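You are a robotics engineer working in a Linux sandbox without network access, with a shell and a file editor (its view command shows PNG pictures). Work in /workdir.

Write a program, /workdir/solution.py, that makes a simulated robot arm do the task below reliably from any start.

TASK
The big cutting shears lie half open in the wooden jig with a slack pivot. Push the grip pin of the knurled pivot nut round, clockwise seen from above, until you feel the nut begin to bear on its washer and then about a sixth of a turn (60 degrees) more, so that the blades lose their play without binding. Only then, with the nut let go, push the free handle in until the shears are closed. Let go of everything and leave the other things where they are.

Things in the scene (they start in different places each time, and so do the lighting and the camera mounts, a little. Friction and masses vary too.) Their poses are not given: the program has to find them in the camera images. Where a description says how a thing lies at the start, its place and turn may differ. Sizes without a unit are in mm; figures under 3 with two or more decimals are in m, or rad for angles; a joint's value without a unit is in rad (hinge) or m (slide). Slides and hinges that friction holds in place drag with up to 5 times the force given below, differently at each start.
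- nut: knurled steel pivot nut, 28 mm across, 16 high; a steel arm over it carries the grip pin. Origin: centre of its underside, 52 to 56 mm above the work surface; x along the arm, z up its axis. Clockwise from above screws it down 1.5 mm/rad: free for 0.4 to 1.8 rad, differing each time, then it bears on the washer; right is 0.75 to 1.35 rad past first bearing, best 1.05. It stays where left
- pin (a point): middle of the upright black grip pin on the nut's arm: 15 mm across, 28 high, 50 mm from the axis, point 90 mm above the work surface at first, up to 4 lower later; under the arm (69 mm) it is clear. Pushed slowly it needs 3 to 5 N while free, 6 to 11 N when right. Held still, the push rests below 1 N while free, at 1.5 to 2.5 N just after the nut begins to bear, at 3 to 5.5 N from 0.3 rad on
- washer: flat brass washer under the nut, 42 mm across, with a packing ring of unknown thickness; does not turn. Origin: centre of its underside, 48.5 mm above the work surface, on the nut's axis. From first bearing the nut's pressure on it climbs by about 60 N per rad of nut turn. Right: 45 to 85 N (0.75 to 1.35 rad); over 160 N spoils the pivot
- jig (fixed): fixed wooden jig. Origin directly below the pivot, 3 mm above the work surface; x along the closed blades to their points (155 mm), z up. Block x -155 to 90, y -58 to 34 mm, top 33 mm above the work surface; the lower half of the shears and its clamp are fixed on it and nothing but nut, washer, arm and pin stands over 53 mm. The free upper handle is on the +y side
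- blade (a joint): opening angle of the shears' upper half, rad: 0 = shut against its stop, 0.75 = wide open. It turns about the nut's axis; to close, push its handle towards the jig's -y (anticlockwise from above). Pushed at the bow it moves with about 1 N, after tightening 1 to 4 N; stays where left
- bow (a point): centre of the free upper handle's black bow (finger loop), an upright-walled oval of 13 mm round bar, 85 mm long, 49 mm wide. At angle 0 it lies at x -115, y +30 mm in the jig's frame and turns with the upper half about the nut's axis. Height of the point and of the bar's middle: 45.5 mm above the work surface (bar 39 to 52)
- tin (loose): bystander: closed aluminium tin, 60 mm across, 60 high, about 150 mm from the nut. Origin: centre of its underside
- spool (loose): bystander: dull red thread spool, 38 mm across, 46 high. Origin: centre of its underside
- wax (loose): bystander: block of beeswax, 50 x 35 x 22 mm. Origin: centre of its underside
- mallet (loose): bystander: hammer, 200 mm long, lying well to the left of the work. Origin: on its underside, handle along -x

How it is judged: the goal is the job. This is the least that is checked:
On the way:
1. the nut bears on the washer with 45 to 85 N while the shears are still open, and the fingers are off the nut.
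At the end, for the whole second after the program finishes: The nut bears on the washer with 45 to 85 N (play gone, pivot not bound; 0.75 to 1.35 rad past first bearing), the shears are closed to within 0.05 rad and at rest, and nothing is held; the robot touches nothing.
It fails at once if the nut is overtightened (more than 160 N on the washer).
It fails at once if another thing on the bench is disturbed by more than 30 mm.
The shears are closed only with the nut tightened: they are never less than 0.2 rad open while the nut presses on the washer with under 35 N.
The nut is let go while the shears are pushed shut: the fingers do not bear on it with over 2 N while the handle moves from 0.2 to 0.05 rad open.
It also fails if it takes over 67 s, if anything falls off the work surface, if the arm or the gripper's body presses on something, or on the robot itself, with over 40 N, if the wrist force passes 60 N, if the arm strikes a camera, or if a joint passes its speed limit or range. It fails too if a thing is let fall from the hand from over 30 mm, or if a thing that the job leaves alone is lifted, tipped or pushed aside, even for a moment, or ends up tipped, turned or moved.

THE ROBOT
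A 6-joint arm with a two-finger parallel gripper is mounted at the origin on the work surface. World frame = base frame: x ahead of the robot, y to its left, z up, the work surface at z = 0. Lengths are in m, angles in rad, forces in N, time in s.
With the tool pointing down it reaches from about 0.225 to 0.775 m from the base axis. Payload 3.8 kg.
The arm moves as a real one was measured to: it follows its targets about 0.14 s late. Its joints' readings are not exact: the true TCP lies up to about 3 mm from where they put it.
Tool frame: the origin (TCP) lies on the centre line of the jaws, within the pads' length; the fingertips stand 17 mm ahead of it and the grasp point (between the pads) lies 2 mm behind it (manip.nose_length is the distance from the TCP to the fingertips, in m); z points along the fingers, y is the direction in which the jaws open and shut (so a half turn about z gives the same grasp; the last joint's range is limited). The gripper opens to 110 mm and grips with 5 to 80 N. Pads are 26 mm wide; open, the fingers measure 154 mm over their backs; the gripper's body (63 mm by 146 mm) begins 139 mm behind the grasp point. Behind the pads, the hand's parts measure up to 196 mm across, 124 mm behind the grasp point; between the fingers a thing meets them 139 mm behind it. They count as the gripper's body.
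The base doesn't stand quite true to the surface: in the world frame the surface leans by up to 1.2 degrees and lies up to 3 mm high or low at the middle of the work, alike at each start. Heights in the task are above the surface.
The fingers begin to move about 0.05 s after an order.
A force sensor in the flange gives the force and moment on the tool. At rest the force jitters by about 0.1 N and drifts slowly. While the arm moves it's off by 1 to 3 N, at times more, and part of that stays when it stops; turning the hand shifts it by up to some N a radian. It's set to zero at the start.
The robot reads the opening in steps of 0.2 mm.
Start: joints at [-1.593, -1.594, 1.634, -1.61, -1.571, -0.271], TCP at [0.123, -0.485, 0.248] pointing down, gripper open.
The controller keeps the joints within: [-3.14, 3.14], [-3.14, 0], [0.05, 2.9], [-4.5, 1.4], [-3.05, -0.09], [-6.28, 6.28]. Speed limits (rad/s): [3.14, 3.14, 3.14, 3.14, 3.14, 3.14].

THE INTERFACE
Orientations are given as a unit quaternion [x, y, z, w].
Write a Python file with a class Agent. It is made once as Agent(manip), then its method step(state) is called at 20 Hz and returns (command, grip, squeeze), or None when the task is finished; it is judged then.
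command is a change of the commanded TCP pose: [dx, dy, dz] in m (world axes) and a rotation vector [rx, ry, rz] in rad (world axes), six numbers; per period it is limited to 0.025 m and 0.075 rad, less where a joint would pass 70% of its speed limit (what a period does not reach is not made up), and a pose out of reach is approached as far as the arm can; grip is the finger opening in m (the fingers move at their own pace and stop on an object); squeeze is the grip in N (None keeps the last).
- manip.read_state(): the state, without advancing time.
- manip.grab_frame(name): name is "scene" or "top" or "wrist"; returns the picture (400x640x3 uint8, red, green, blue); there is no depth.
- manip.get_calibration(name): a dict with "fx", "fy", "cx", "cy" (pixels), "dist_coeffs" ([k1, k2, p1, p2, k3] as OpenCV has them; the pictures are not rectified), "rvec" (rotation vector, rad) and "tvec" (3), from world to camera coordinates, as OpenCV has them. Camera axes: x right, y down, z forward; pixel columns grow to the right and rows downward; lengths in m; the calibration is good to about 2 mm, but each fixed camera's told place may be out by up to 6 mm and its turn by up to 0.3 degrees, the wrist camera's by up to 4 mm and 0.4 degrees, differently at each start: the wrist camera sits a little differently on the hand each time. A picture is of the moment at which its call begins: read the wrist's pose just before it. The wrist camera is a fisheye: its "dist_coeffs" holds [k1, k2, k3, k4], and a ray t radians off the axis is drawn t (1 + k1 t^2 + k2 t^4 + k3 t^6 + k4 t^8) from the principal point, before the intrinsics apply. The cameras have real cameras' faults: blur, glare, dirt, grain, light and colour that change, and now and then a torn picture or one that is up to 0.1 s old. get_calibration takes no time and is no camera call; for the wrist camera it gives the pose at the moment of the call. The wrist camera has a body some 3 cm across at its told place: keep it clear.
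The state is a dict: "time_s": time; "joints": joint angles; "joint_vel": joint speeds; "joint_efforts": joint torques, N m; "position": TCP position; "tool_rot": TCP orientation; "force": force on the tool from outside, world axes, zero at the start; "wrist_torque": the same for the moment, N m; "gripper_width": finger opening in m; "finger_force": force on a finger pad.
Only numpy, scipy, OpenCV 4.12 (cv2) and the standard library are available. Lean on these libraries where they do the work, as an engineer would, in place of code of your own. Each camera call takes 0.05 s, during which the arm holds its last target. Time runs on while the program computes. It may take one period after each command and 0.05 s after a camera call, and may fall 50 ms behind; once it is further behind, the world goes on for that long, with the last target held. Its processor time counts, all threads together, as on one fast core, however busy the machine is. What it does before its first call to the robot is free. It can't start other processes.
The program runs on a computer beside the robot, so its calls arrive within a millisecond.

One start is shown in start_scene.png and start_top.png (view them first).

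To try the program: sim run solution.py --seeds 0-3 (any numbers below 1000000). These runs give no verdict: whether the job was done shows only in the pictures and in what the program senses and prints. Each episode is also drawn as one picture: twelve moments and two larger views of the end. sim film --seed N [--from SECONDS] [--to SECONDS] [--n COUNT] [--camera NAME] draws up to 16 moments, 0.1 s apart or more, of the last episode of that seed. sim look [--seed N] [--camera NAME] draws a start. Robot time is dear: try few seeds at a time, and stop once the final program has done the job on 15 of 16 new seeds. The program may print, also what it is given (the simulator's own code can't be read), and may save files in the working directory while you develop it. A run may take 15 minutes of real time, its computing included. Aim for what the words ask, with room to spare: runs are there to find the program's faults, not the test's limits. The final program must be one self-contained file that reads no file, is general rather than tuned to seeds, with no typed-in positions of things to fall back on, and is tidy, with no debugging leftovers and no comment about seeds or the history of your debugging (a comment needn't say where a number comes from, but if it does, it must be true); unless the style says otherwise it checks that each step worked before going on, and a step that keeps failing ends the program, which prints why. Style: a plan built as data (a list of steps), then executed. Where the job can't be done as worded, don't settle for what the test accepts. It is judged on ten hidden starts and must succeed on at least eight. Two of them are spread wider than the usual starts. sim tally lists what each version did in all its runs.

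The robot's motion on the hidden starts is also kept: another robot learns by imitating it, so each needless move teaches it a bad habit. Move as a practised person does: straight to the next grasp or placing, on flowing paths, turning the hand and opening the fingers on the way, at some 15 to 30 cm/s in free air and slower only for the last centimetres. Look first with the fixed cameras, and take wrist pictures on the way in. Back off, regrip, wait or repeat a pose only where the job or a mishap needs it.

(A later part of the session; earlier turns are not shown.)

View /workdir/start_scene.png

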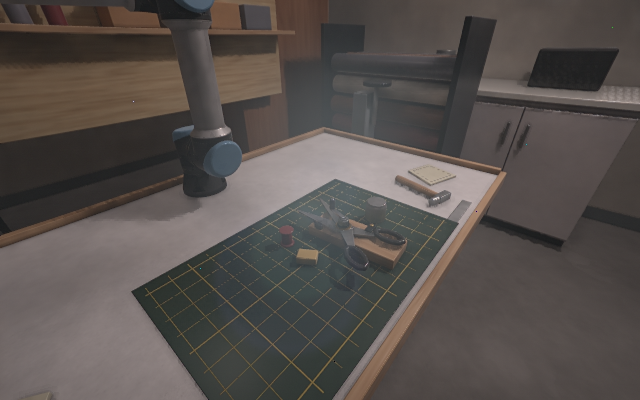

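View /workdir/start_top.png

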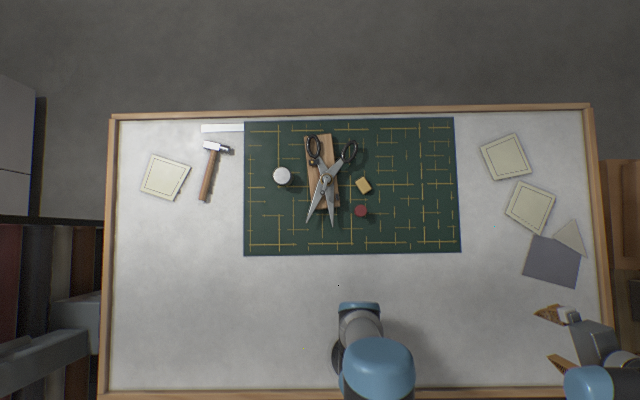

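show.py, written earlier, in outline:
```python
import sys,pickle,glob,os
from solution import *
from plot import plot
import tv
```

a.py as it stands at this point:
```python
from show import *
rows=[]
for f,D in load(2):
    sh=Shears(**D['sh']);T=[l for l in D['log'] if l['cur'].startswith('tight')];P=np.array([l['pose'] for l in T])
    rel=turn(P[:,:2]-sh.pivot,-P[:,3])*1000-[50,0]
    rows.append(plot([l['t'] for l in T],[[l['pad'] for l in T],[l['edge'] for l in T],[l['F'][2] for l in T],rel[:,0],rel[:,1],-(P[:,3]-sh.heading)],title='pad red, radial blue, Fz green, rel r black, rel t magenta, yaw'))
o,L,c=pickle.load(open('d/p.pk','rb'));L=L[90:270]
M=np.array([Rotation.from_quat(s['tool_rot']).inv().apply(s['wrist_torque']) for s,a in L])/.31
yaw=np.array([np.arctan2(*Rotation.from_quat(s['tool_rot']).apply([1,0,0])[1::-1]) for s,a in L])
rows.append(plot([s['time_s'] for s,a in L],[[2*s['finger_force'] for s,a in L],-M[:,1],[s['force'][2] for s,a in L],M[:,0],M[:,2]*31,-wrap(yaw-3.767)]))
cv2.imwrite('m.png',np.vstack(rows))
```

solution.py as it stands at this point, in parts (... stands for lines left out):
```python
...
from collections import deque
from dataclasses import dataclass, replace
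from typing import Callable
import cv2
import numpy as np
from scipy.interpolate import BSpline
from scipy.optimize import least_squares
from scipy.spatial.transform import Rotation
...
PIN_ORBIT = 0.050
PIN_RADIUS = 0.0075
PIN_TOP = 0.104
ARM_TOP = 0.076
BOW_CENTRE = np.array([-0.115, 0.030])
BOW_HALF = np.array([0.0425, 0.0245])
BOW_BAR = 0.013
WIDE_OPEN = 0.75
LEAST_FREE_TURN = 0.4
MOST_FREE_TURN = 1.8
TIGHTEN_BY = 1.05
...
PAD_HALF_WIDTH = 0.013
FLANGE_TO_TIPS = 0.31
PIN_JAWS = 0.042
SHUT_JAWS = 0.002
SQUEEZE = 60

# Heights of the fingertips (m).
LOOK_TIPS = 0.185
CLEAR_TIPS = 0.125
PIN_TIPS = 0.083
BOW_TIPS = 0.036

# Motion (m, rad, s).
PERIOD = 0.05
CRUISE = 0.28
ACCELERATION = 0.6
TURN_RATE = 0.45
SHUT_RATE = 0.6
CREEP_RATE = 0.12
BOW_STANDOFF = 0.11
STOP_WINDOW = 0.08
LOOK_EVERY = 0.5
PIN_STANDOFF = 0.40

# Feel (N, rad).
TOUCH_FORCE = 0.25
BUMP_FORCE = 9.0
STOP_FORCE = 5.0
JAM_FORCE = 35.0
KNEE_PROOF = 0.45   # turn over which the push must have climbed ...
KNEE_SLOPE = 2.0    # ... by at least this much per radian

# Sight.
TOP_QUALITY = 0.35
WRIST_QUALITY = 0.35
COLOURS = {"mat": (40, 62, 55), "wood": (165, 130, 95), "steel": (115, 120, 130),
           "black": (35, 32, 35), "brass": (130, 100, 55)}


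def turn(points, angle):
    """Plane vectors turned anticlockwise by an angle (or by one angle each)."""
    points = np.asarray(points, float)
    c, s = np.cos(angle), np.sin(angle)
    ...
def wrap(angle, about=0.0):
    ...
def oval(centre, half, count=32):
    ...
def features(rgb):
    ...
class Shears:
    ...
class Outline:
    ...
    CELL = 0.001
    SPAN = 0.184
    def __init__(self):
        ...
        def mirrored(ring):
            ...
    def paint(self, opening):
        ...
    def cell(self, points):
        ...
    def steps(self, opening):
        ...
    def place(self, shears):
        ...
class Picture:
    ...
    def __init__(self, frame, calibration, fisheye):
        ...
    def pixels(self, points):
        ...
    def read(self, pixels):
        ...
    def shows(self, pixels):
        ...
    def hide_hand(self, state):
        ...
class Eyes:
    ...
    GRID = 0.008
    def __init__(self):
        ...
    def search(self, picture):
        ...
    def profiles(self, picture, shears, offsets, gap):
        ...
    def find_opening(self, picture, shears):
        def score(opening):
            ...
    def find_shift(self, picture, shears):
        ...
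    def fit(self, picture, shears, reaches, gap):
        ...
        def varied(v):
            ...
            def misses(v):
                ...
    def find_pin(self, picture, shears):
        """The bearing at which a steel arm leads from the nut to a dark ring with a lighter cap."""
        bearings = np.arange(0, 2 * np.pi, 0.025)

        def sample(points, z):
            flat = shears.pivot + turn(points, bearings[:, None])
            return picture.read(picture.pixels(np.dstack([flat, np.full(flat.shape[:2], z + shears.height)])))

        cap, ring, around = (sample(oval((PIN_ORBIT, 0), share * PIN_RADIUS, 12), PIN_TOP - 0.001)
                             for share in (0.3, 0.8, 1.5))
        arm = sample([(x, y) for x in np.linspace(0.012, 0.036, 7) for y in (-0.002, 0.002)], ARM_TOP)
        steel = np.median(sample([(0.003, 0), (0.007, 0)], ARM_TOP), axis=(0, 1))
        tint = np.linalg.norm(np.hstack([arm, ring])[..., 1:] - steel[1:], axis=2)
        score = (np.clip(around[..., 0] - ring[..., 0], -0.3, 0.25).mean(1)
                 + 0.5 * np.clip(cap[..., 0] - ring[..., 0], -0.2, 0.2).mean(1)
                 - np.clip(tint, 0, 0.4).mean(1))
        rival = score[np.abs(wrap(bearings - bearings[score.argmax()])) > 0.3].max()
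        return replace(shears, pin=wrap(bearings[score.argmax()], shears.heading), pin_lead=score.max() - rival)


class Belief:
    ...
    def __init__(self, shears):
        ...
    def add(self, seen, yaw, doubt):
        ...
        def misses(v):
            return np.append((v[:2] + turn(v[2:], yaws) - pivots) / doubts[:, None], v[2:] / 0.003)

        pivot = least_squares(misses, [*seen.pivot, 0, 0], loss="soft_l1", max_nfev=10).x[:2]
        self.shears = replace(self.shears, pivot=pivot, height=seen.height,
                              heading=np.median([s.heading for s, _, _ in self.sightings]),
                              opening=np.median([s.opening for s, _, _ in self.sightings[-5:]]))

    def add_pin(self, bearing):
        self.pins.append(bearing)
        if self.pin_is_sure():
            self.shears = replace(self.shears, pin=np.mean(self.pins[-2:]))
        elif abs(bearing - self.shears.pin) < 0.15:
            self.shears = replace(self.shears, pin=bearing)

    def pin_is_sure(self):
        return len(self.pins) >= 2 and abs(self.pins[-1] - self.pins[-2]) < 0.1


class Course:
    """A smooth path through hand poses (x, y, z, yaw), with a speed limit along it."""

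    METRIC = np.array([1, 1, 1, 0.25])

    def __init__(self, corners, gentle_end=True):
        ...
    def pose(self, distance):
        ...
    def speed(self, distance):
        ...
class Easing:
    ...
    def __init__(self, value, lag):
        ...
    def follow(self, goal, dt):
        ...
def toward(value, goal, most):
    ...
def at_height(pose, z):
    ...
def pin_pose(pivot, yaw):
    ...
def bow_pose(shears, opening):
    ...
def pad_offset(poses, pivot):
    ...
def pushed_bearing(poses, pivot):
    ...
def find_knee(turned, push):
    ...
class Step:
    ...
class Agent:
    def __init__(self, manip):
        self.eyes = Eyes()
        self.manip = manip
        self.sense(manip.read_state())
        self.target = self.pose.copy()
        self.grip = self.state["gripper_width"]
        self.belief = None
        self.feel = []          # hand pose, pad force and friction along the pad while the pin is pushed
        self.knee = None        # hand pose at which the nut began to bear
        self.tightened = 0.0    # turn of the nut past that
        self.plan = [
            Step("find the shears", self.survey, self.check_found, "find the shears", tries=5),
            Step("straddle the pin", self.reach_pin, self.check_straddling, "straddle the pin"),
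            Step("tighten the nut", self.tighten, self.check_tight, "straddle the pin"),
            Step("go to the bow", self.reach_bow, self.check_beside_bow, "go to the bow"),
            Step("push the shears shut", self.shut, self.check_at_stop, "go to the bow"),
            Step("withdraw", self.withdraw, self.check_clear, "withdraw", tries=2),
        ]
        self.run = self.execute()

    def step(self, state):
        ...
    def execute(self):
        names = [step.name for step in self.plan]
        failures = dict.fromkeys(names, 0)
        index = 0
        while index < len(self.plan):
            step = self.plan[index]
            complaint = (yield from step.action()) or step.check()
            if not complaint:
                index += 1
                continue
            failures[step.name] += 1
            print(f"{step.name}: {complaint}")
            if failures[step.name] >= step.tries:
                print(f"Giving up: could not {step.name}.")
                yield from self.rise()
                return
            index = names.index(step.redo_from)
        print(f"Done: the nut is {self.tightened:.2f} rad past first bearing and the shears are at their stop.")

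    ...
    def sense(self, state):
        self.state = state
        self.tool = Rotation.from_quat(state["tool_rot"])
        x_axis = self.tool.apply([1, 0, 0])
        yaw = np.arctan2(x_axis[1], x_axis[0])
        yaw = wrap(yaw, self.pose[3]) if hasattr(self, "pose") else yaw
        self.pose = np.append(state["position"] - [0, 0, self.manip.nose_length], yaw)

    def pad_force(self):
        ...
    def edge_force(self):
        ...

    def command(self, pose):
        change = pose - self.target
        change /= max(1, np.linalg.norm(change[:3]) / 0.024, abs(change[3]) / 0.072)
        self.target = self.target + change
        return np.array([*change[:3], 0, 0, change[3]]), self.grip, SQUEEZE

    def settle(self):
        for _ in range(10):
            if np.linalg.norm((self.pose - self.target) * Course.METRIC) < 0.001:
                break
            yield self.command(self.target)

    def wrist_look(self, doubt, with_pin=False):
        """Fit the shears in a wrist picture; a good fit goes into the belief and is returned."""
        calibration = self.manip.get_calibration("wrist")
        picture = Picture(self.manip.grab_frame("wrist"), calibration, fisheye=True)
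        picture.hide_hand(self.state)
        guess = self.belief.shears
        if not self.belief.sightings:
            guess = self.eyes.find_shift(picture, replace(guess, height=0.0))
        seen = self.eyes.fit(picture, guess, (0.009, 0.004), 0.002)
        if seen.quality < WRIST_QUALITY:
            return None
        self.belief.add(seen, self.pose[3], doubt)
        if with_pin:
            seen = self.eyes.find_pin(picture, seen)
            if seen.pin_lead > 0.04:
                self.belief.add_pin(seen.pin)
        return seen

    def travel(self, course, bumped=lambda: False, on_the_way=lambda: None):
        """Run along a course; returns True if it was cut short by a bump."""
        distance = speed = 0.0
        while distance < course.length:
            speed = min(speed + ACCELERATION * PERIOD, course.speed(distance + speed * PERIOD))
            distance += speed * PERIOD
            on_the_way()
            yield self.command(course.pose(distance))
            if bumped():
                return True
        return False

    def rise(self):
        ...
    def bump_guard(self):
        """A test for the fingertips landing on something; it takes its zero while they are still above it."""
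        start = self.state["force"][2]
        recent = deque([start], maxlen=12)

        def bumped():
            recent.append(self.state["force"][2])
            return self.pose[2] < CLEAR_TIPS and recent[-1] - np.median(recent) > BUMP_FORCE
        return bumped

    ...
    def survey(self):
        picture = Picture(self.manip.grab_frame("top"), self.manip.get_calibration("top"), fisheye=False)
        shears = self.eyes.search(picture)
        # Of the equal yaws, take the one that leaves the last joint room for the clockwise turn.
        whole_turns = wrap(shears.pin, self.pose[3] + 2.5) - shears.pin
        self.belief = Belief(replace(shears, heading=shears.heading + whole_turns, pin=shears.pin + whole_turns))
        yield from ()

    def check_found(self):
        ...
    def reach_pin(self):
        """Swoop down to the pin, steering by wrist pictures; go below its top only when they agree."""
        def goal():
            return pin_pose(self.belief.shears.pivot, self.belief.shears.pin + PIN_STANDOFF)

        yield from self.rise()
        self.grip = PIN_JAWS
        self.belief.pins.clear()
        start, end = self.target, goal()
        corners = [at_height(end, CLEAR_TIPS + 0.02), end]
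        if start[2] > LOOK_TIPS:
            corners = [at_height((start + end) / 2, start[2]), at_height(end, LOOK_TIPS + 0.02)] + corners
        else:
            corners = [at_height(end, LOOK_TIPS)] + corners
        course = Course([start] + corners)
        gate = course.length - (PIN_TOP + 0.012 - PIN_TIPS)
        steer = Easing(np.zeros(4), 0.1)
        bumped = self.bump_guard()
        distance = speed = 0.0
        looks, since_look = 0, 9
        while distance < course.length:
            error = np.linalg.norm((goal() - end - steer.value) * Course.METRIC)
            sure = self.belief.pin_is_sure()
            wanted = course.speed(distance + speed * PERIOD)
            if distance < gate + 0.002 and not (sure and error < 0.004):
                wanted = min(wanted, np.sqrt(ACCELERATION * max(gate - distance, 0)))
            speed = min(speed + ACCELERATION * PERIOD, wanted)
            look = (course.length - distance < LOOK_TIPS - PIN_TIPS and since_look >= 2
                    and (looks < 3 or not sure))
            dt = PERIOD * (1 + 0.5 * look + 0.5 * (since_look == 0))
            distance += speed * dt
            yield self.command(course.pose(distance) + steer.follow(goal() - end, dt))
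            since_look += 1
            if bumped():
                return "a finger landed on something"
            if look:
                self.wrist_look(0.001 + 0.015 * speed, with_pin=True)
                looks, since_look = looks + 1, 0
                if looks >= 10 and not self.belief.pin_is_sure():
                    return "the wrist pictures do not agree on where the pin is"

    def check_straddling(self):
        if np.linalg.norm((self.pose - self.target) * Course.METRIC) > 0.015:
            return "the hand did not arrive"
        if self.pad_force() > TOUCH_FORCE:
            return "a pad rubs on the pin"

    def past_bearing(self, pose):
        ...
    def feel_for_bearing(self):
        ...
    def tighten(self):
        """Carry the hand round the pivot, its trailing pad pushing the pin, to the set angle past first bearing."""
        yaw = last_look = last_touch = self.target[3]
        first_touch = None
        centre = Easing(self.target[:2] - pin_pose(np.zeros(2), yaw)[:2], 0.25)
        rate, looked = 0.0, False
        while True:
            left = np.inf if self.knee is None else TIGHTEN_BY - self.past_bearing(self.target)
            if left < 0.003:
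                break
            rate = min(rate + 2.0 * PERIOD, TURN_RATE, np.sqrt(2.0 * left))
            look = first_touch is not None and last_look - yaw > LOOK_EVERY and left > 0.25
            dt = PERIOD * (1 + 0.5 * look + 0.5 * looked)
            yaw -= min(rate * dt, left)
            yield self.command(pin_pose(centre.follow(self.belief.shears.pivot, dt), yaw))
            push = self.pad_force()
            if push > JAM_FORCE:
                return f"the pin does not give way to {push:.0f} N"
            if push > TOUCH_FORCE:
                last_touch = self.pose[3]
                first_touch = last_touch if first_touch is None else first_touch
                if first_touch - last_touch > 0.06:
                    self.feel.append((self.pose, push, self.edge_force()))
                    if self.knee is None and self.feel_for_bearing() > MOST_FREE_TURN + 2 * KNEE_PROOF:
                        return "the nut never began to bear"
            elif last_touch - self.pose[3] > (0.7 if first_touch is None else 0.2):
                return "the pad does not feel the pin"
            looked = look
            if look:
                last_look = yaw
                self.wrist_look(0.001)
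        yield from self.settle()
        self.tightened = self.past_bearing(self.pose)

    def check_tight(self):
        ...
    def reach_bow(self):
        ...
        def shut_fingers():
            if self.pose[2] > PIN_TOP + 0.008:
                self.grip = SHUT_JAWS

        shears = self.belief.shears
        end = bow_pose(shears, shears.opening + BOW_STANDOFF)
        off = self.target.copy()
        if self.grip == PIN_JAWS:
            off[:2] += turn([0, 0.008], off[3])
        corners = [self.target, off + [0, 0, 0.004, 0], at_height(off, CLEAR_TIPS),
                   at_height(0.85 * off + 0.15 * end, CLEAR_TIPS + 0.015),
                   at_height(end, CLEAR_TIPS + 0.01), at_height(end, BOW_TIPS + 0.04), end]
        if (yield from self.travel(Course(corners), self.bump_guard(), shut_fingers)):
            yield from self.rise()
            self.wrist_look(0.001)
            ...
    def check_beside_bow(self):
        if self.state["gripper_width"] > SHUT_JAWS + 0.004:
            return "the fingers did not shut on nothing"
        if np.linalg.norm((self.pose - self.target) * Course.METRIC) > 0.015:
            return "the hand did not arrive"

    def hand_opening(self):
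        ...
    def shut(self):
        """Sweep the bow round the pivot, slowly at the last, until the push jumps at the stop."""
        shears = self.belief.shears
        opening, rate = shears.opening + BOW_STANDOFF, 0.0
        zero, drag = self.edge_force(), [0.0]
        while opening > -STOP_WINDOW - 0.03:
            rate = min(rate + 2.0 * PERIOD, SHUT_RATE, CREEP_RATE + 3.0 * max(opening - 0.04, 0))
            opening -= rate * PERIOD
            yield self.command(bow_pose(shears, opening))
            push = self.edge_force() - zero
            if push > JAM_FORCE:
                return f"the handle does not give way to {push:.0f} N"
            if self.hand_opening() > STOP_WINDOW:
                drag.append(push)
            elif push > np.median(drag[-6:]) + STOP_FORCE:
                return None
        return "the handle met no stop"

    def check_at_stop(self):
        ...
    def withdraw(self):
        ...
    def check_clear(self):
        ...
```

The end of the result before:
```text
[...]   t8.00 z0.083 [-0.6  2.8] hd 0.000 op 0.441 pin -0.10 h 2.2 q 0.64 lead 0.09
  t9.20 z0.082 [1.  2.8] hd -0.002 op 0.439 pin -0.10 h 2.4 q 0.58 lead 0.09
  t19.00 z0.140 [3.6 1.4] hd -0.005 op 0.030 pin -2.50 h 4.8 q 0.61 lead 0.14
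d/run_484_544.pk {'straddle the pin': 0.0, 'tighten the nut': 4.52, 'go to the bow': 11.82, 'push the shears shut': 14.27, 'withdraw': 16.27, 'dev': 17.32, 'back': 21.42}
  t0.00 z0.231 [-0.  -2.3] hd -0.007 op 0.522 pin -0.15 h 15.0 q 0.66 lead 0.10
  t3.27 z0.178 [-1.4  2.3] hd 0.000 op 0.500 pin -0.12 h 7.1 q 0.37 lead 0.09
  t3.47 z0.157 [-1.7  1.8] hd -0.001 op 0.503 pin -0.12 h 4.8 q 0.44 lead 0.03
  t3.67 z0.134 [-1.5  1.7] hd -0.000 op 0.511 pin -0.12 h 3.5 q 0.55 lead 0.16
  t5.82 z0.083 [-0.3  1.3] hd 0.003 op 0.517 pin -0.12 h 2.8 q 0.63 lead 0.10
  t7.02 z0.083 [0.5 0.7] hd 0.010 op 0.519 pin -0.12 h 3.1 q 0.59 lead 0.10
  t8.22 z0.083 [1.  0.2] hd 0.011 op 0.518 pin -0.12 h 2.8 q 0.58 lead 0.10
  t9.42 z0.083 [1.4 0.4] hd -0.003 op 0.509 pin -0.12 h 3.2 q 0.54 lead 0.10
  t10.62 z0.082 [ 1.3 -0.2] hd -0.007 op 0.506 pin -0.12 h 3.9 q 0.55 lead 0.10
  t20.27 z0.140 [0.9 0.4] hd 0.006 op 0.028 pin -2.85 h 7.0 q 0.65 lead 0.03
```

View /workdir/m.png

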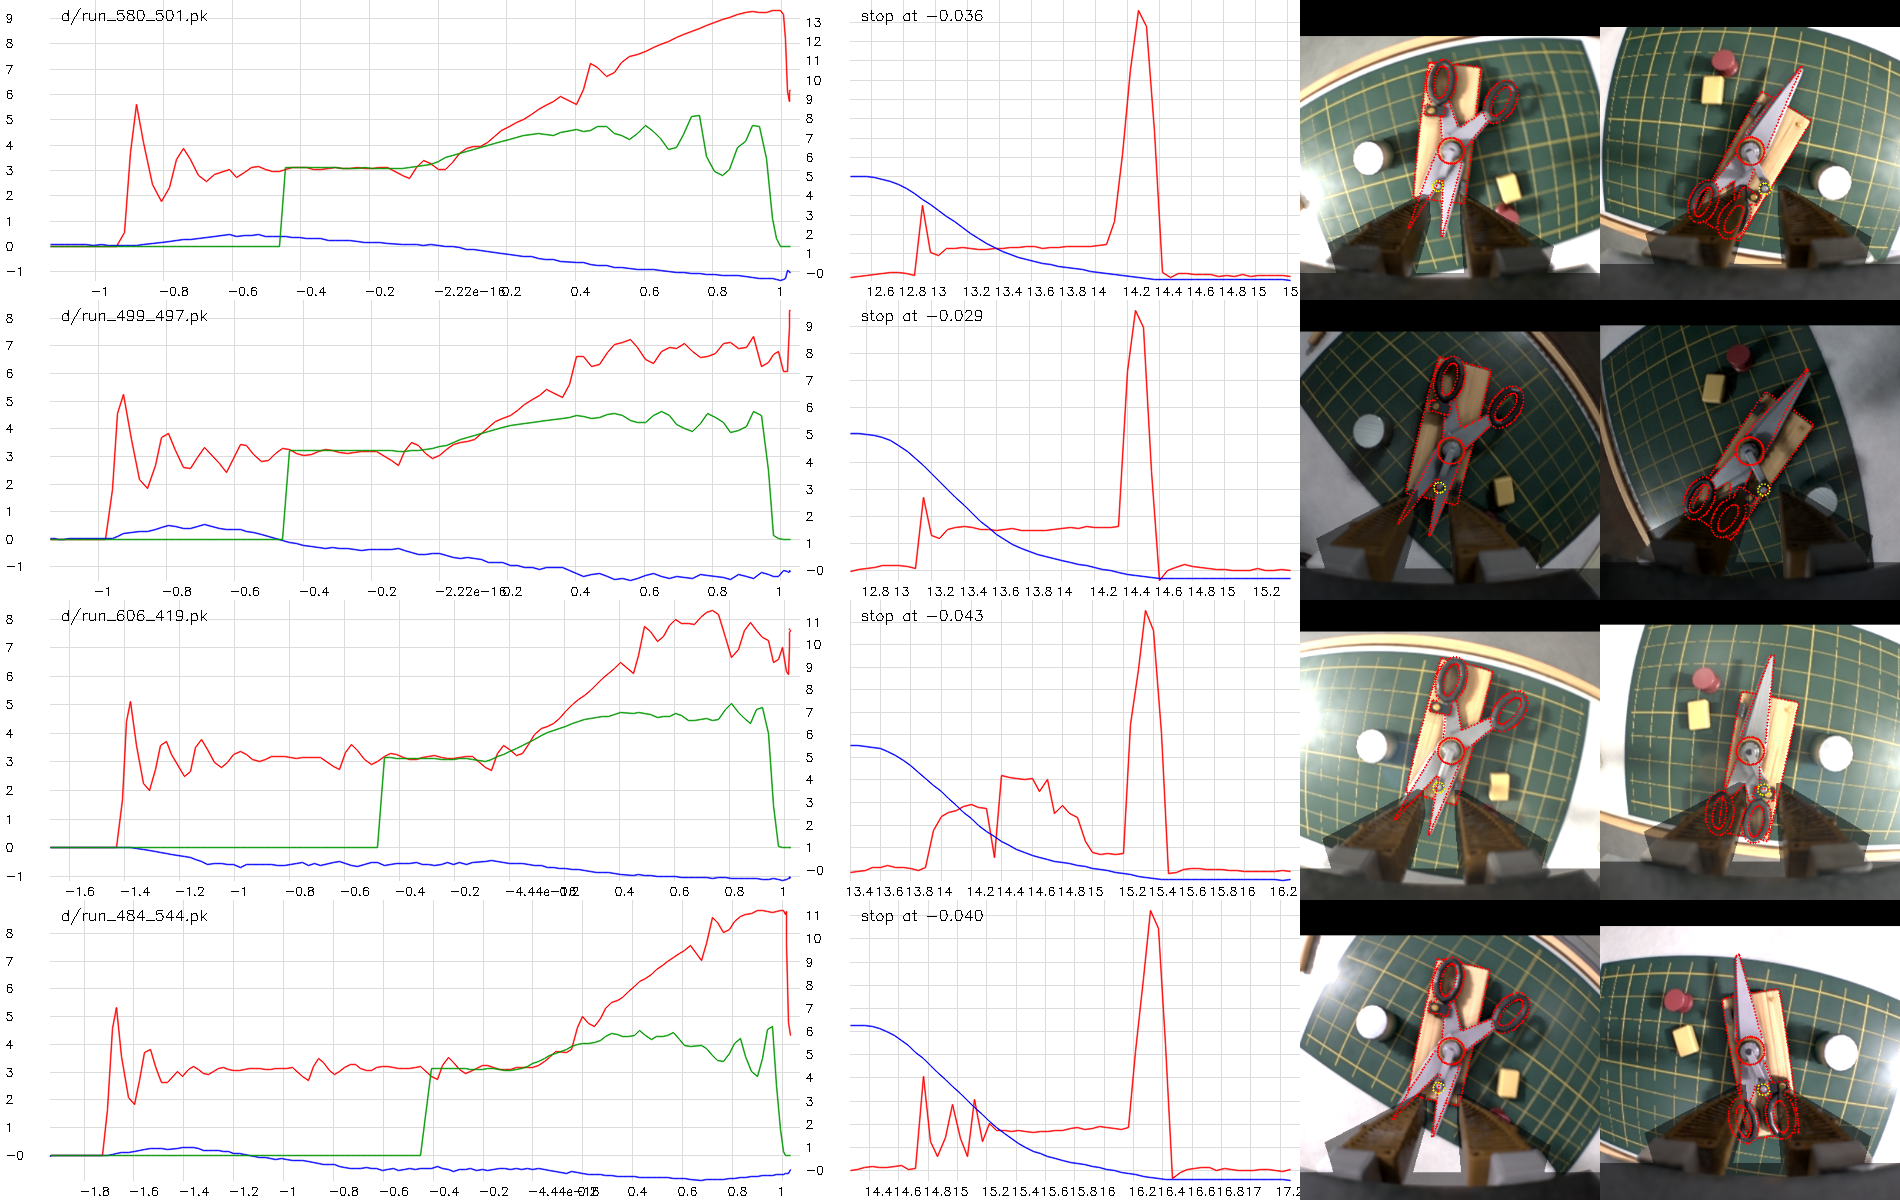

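```bash
cd /workdir; cat > a.py <<'E'
from show import *
rows=[];ims=[]
for f,D in load(4):
    sh=Shears(**D['sh']);L=[l for l in D['log'] if l['cur'] not in('dev','back')];P=np.array([l['pose'] for l in L]);t=np.array([l['t'] for l in L])
    v=np.gradient(P,t,axis=0)
    if len(rows)<2: rows.append(plot(t,[np.linalg.norm(v[:,:3],axis=1)*30,v[:,3]*3,P[:,2]*40,[l['pad'] for l in L],[l['w']*80 for l in L],[l['F'][2] for l in L]],w=1800,h=350,title='speed*30 red, yawrate*3 blue, z*40 green, pad black, width magenta, Fz'))
    n,st,cal,fr=D['frames'][-1];p=Picture(fr,cal,True)
    X,Y=np.meshgrid(np.arange(-.18,.18,.0004),np.arange(.05,-.05,-.0004));W=np.dstack([sh.pivot+turn(np.dstack([X,Y]),sh.heading),X*0+.049])
    ims.append(cv2.remap(fr,p.pixels(W),None,cv2.INTER_CUBIC)[:250,:900,::-1])
cv2.imwrite('m.png',np.vstack(rows+[tv.grid(ims,2)]))
E
python3 a.py; sim film --seed 3 --from 10.5 --to 17.3 --n 16 --camera scene
```

View /workdir/m.png

```text
picture: /workdir/pics/part_0_3.png
```

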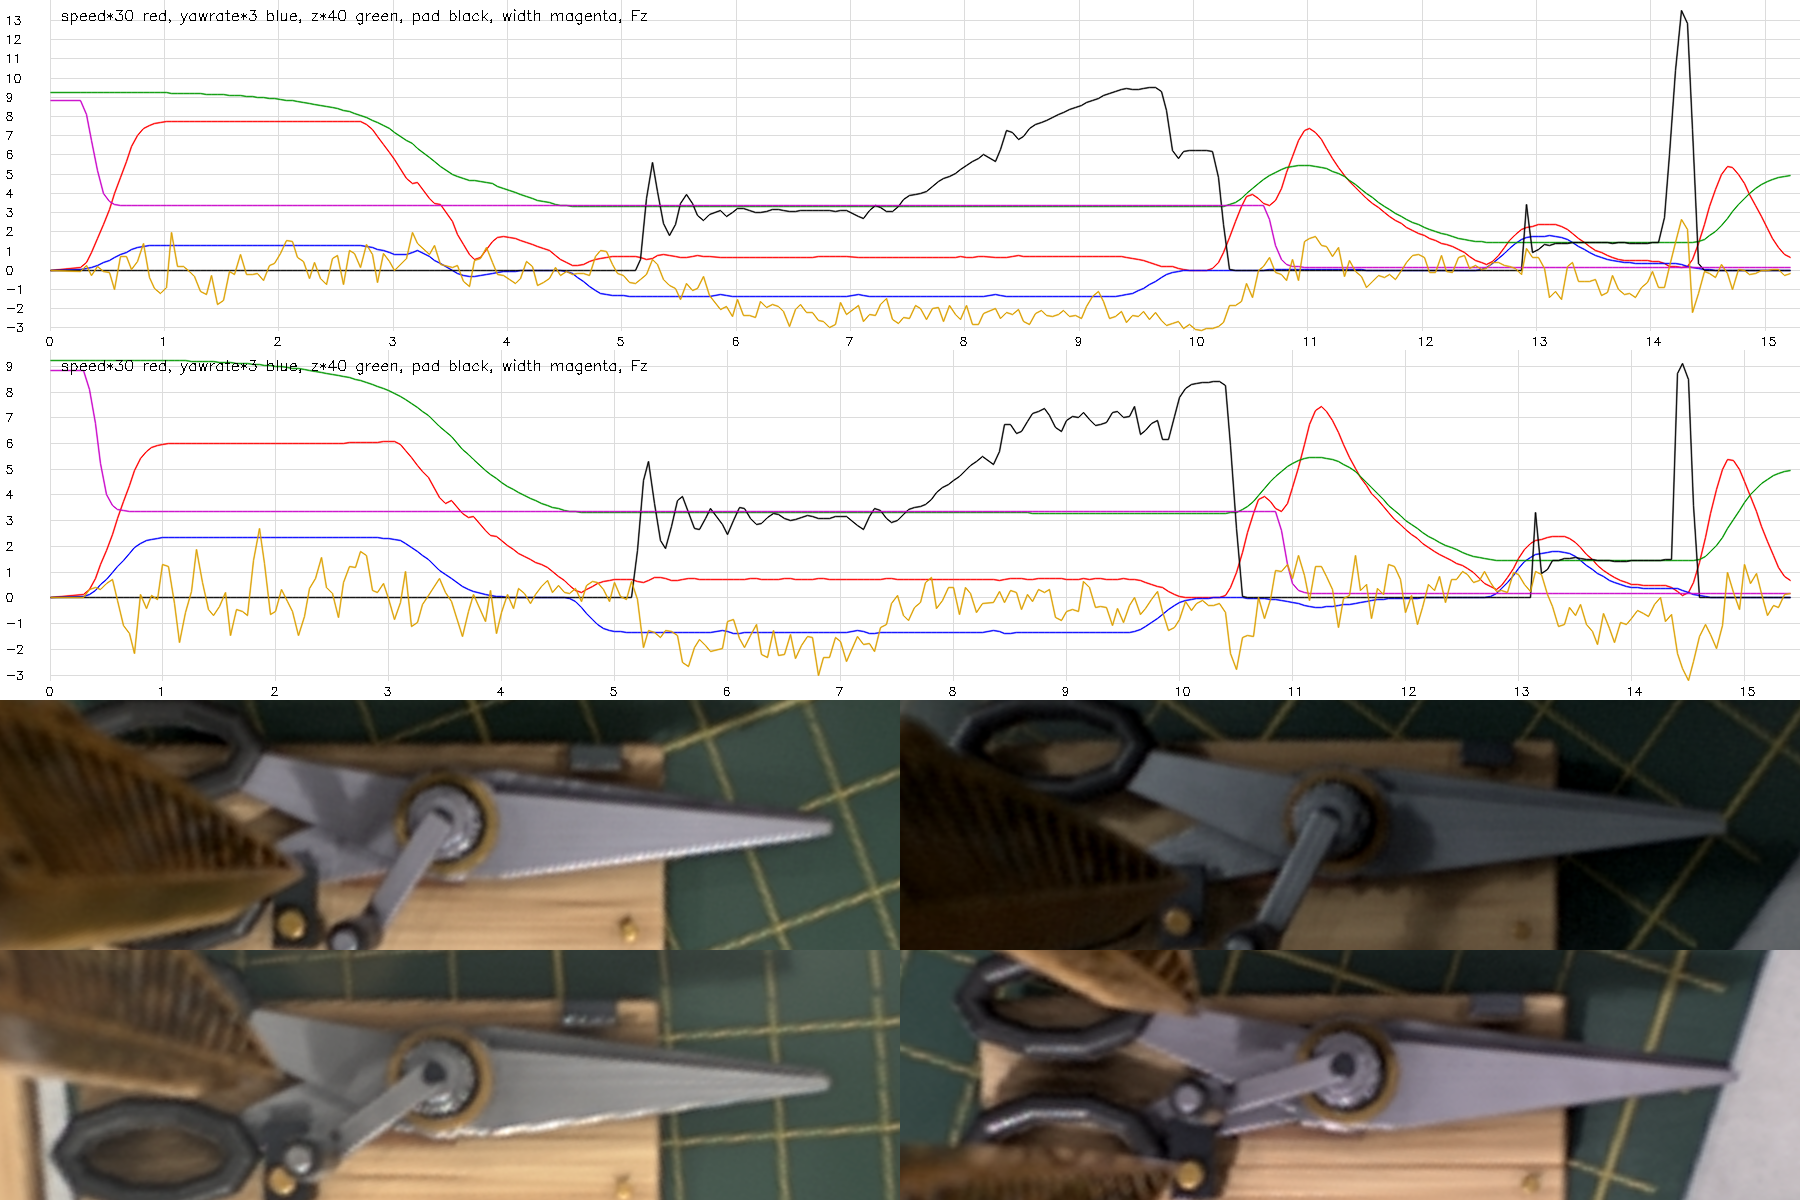

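```bash
cd /workdir; python3 - <<'E'
s=open('solution.py').read()
def rep(a,b):
    global s
    assert s.count(a)==1,a
    s=s.replace(a,b)
def between(a,b,new):
    global s
    i=s.index(a);j=s.index(b,i) if b else len(s);s=s[:i]+new+s[j:]
rep("wrap(bearings[score.argmax()], shears.heading)","wrap(bearings[score.argmax()], shears.pin)")
between("        whole_turns =","        yield from ()",'''        pin = wrap(shears.pin, self.pose[3] + 2.5)
        self.belief = Belief(replace(shears, pin=pin, heading=wrap(shears.heading, pin + 0.5), height=0.0))
''')
rep("        self.sense(manip.read_state())\n","        self.pose = np.zeros(4)\n        self.sense(manip.read_state())\n")
between("        yaw = np.arctan2(x_axis","        self.pose = np.append","        yaw = wrap(np.arctan2(x_axis[1], x_axis[0]), self.pose[3])\n")
between("    def settle","    def wrist_look",'''    def settle(self):
        """Let the arm, which runs late, catch up with its target."""
        for _ in range(3):
            yield self.command(self.target)

    def off_target(self):
        return np.linalg.norm((self.pose - self.target) * Course.METRIC) > 0.015

''')
s=s.replace("        if np.linalg.norm((self.pose - self.target) * Course.METRIC) > 0.015:","        if self.off_target():")
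between("    def wrist_look","    def travel",'''    def wrist_look(self, doubt, approaching=False):
        """Fit the shears in a wrist picture and, if the fit is good, add it to the belief."""
        calibration = self.manip.get_calibration("wrist")
        picture = Picture(self.manip.grab_frame("wrist"), calibration, fisheye=True)
        picture.hide_hand(self.state)
        guess = self.belief.shears
        if approaching:
            guess = self.eyes.find_shift(picture, guess)
        seen = self.eyes.fit(picture, guess, (0.009, 0.004), 0.002)
        if seen.quality < WRIST_QUALITY:
            return
        self.belief.add(seen, self.pose[3], doubt)
        if approaching:
            seen = self.eyes.find_pin(picture, seen)
            if seen.pin_lead > PIN_LEAD:
                self.belief.add_pin(seen.pin)

''')
rep("with_pin=True","approaching=True")
rep("WRIST_QUALITY = 0.35\n","WRIST_QUALITY = 0.35\nPIN_LEAD = 0.03\n")
rep("LOOK_TIPS = 0.185","LOOK_TIPS = 0.18")
rep("error = np.linalg.norm((goal() - end - steer.value) * Course.METRIC)","error = np.linalg.norm((course.pose(distance) + goal() - end - self.target)[:2])")
rep("error < 0.004","error < 0.006")
rep('''        start = self.state["force"][2]
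        recent = deque([start], maxlen=12)''','''        recent = deque(maxlen=20)''')
rep('"""A test for the fingertips landing on something; it takes its zero while they are still above it."""','"""A test for the fingertips landing on something: a jump in the upward force."""')
rep('''                if first_touch - last_touch > 0.06:
''','''                self.belief.move_pin(pushed_bearing(self.pose, self.belief.shears.pivot))
                if first_touch - last_touch > 0.06:
''')
between("    def add_pin","    def pin_is_sure",'''    def add_pin(self, bearing):
        self.pins.append(bearing)
        if self.pin_is_sure():
            self.move_pin(np.mean(self.pins[-2:]))
        elif abs(bearing - self.shears.pin) < 0.15:
            self.move_pin(bearing)

    def move_pin(self, bearing):
        self.shears = replace(self.shears, pin=bearing)

''')
rep("TIGHTEN_BY - self.past_bearing(self.target)","TIGHTEN_BY + FLEX - self.past_bearing(self.target)")
rep("self.tightened = self.past_bearing(self.pose)","self.tightened = self.past_bearing(self.pose) - FLEX")
rep("PIN_STANDOFF = 0.40\n","PIN_STANDOFF = 0.40\nFLEX = 0.04         # turn lost as the hand gives under the growing push\n")
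rep('''            elif push > np.median(drag[-6:]) + STOP_FORCE:
''','''            elif push > np.median(drag[-6:]) + STOP_FORCE * (1 if self.hand_opening() < 0.02 else 3):
''')
rep('''until the push jumps at the stop."""''','''until the push jumps at the stop.

        A jump that comes before the stop is due has to be a firmer one to count.
        """''')
rep("            self.wrist_look(0.001)\n            return \"a finger","            return \"a finger")
rep('''        print(f"Done: the nut is {self.tightened:.2f} rad past first bearing and the shears are at their stop.")''',
'''        pushes = [push for _, push, _ in self.feel]
        print(f"Done. The nut bore after {-self.past_bearing(self.feel[0][0]):.2f} rad and was turned "
              f"{self.tightened:.2f} rad more, the push rising from {np.median(pushes[:15]):.1f} to "
              f"{np.median(pushes[-15:]):.1f} N. The shears are at their stop.")''')
open('solution.py','w').write(s)
E
cat > fault.py <<'E'
_B2=Agent
class Agent(_B2):
    def survey(s):
        yield from super().survey()
        sh=s.belief.shears; s.belief.shears=replace(sh,pin=sh.pin+0.9,pivot=sh.pivot+[.008,-.006]); s.n=0; s.b=0
    def pad_force(s):
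        f=super().pad_force()
        if len(s.feel)>=40 and s.n==0 and s.cur.startswith('tight'): s.n=1; return 99
        return f
    def check_at_stop(s):
        s.b+=1
        return 'injected' if s.b==1 else super().check_at_stop()
E
cat solution.py devtail.py fault.py > dev.py; sim run dev.py --seeds 5-6; python3 show.py 2 v
```

View /workdir/m.png

View /workdir/pics/part_0_3.png

```text
seed 5: ran (22.64 s, 0.19 s of it while the program computed)
  peaks (forces smoothed over 0.04 s; joint_speed as a share of its limit): {'wrist_N': 16.45, 'joint_speed': 0.5}
  printed:
    push the shears shut: injected
    Done. The nut bore after 1.20 rad and was turned 1.01 rad more, the push rising from 2.9 to 9.6 N. The shears are at their stop.
    tag 552_488
seed 6: ran (22.14 s, 0.19 s of it while the program computed)
  peaks (forces smoothed over 0.04 s; joint_speed as a share of its limit): {'wrist_N': 15.47, 'joint_speed': 0.5}
  printed:
    push the shears shut: injected
    Done. The nut bore after 0.98 rad and was turned 1.02 rad more, the push rising from 3.0 to 9.0 N. The shears are at their stop.
    tag 574_430
seed 5 drawn, picture: /workdir/pics/film_14_5.png
seed 6 drawn, picture: /workdir/pics/film_14_6.png
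2 run
d/run_574_430.pk {'straddle the pin': 0.0, 'tighten the nut': 4.94, 'go to the bow': 10.69, 'push the shears shut': 13.04, 'withdraw': 19.74}
  t0.00 z0.231 [-2.7  0.5] hd -0.003 op 0.565 pin -0.21 h 15.0 q 0.55 lead 0.19
  t3.29 z0.176 [-0.2  1.2] hd 0.003 op 0.552 pin -0.18 h 6.0 q 0.37 lead 0.18
  t3.49 z0.155 [-0.6  0.2] hd -0.007 op 0.558 pin -0.18 h 6.4 q 0.45 lead 0.09
  t3.69 z0.137 [-0.7  0.5] hd -0.010 op 0.548 pin -0.18 h 7.3 q 0.56 lead 0.07
  t6.24 z0.083 [-0.5  0.5] hd 0.001 op 0.558 pin -0.41 h 6.3 q 0.63 lead 0.19
  t7.44 z0.083 [0.  0.4] hd 0.000 op 0.559 pin -0.95 h 6.1 q 0.67 lead 0.19
  t8.64 z0.082 [0.2 0.1] hd 0.005 op 0.559 pin -1.48 h 5.7 q 0.62 lead 0.19
  t9.84 z0.082 [1.1 0.5] hd -0.001 op 0.556 pin -2.01 h 6.9 q 0.58 lead 0.19
d/run_552_488.pk {'straddle the pin': 0.0, 'tighten the nut': 4.99, 'go to the bow': 11.14, 'push the shears shut': 13.49, 'withdraw': 20.24}
  t0.00 z0.231 [-3.1  2.7] hd -0.004 op 0.515 pin -0.08 h 15.0 q 0.63 lead 0.09
  t3.34 z0.174 [2.6 1.9] hd -0.018 op 0.494 pin -0.03 h 3.2 q 0.36 lead 0.13
  t3.54 z0.153 [2.6 2.1] hd -0.007 op 0.502 pin -0.05 h 2.9 q 0.45 lead 0.20
  t3.74 z0.135 [2.5 2.5] hd -0.008 op 0.500 pin -0.05 h 3.7 q 0.49 lead 0.12
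  t6.29 z0.083 [ 2.3 -1.7] hd 0.003 op 0.516 pin -0.28 h 1.6 q 0.65 lead 0.09
  t7.49 z0.083 [ 1.  -2.5] hd 0.004 op 0.514 pin -0.82 h 2.4 q 0.65 lead 0.09
  t8.69 z0.083 [-0.8 -3.1] hd 0.008 op 0.512 pin -1.35 h 2.3 q 0.60 lead 0.09
  t9.89 z0.082 [-1.4 -2.2] hd 0.000 op 0.510 pin -1.88 h 0.9 q 0.59 lead 0.09
```

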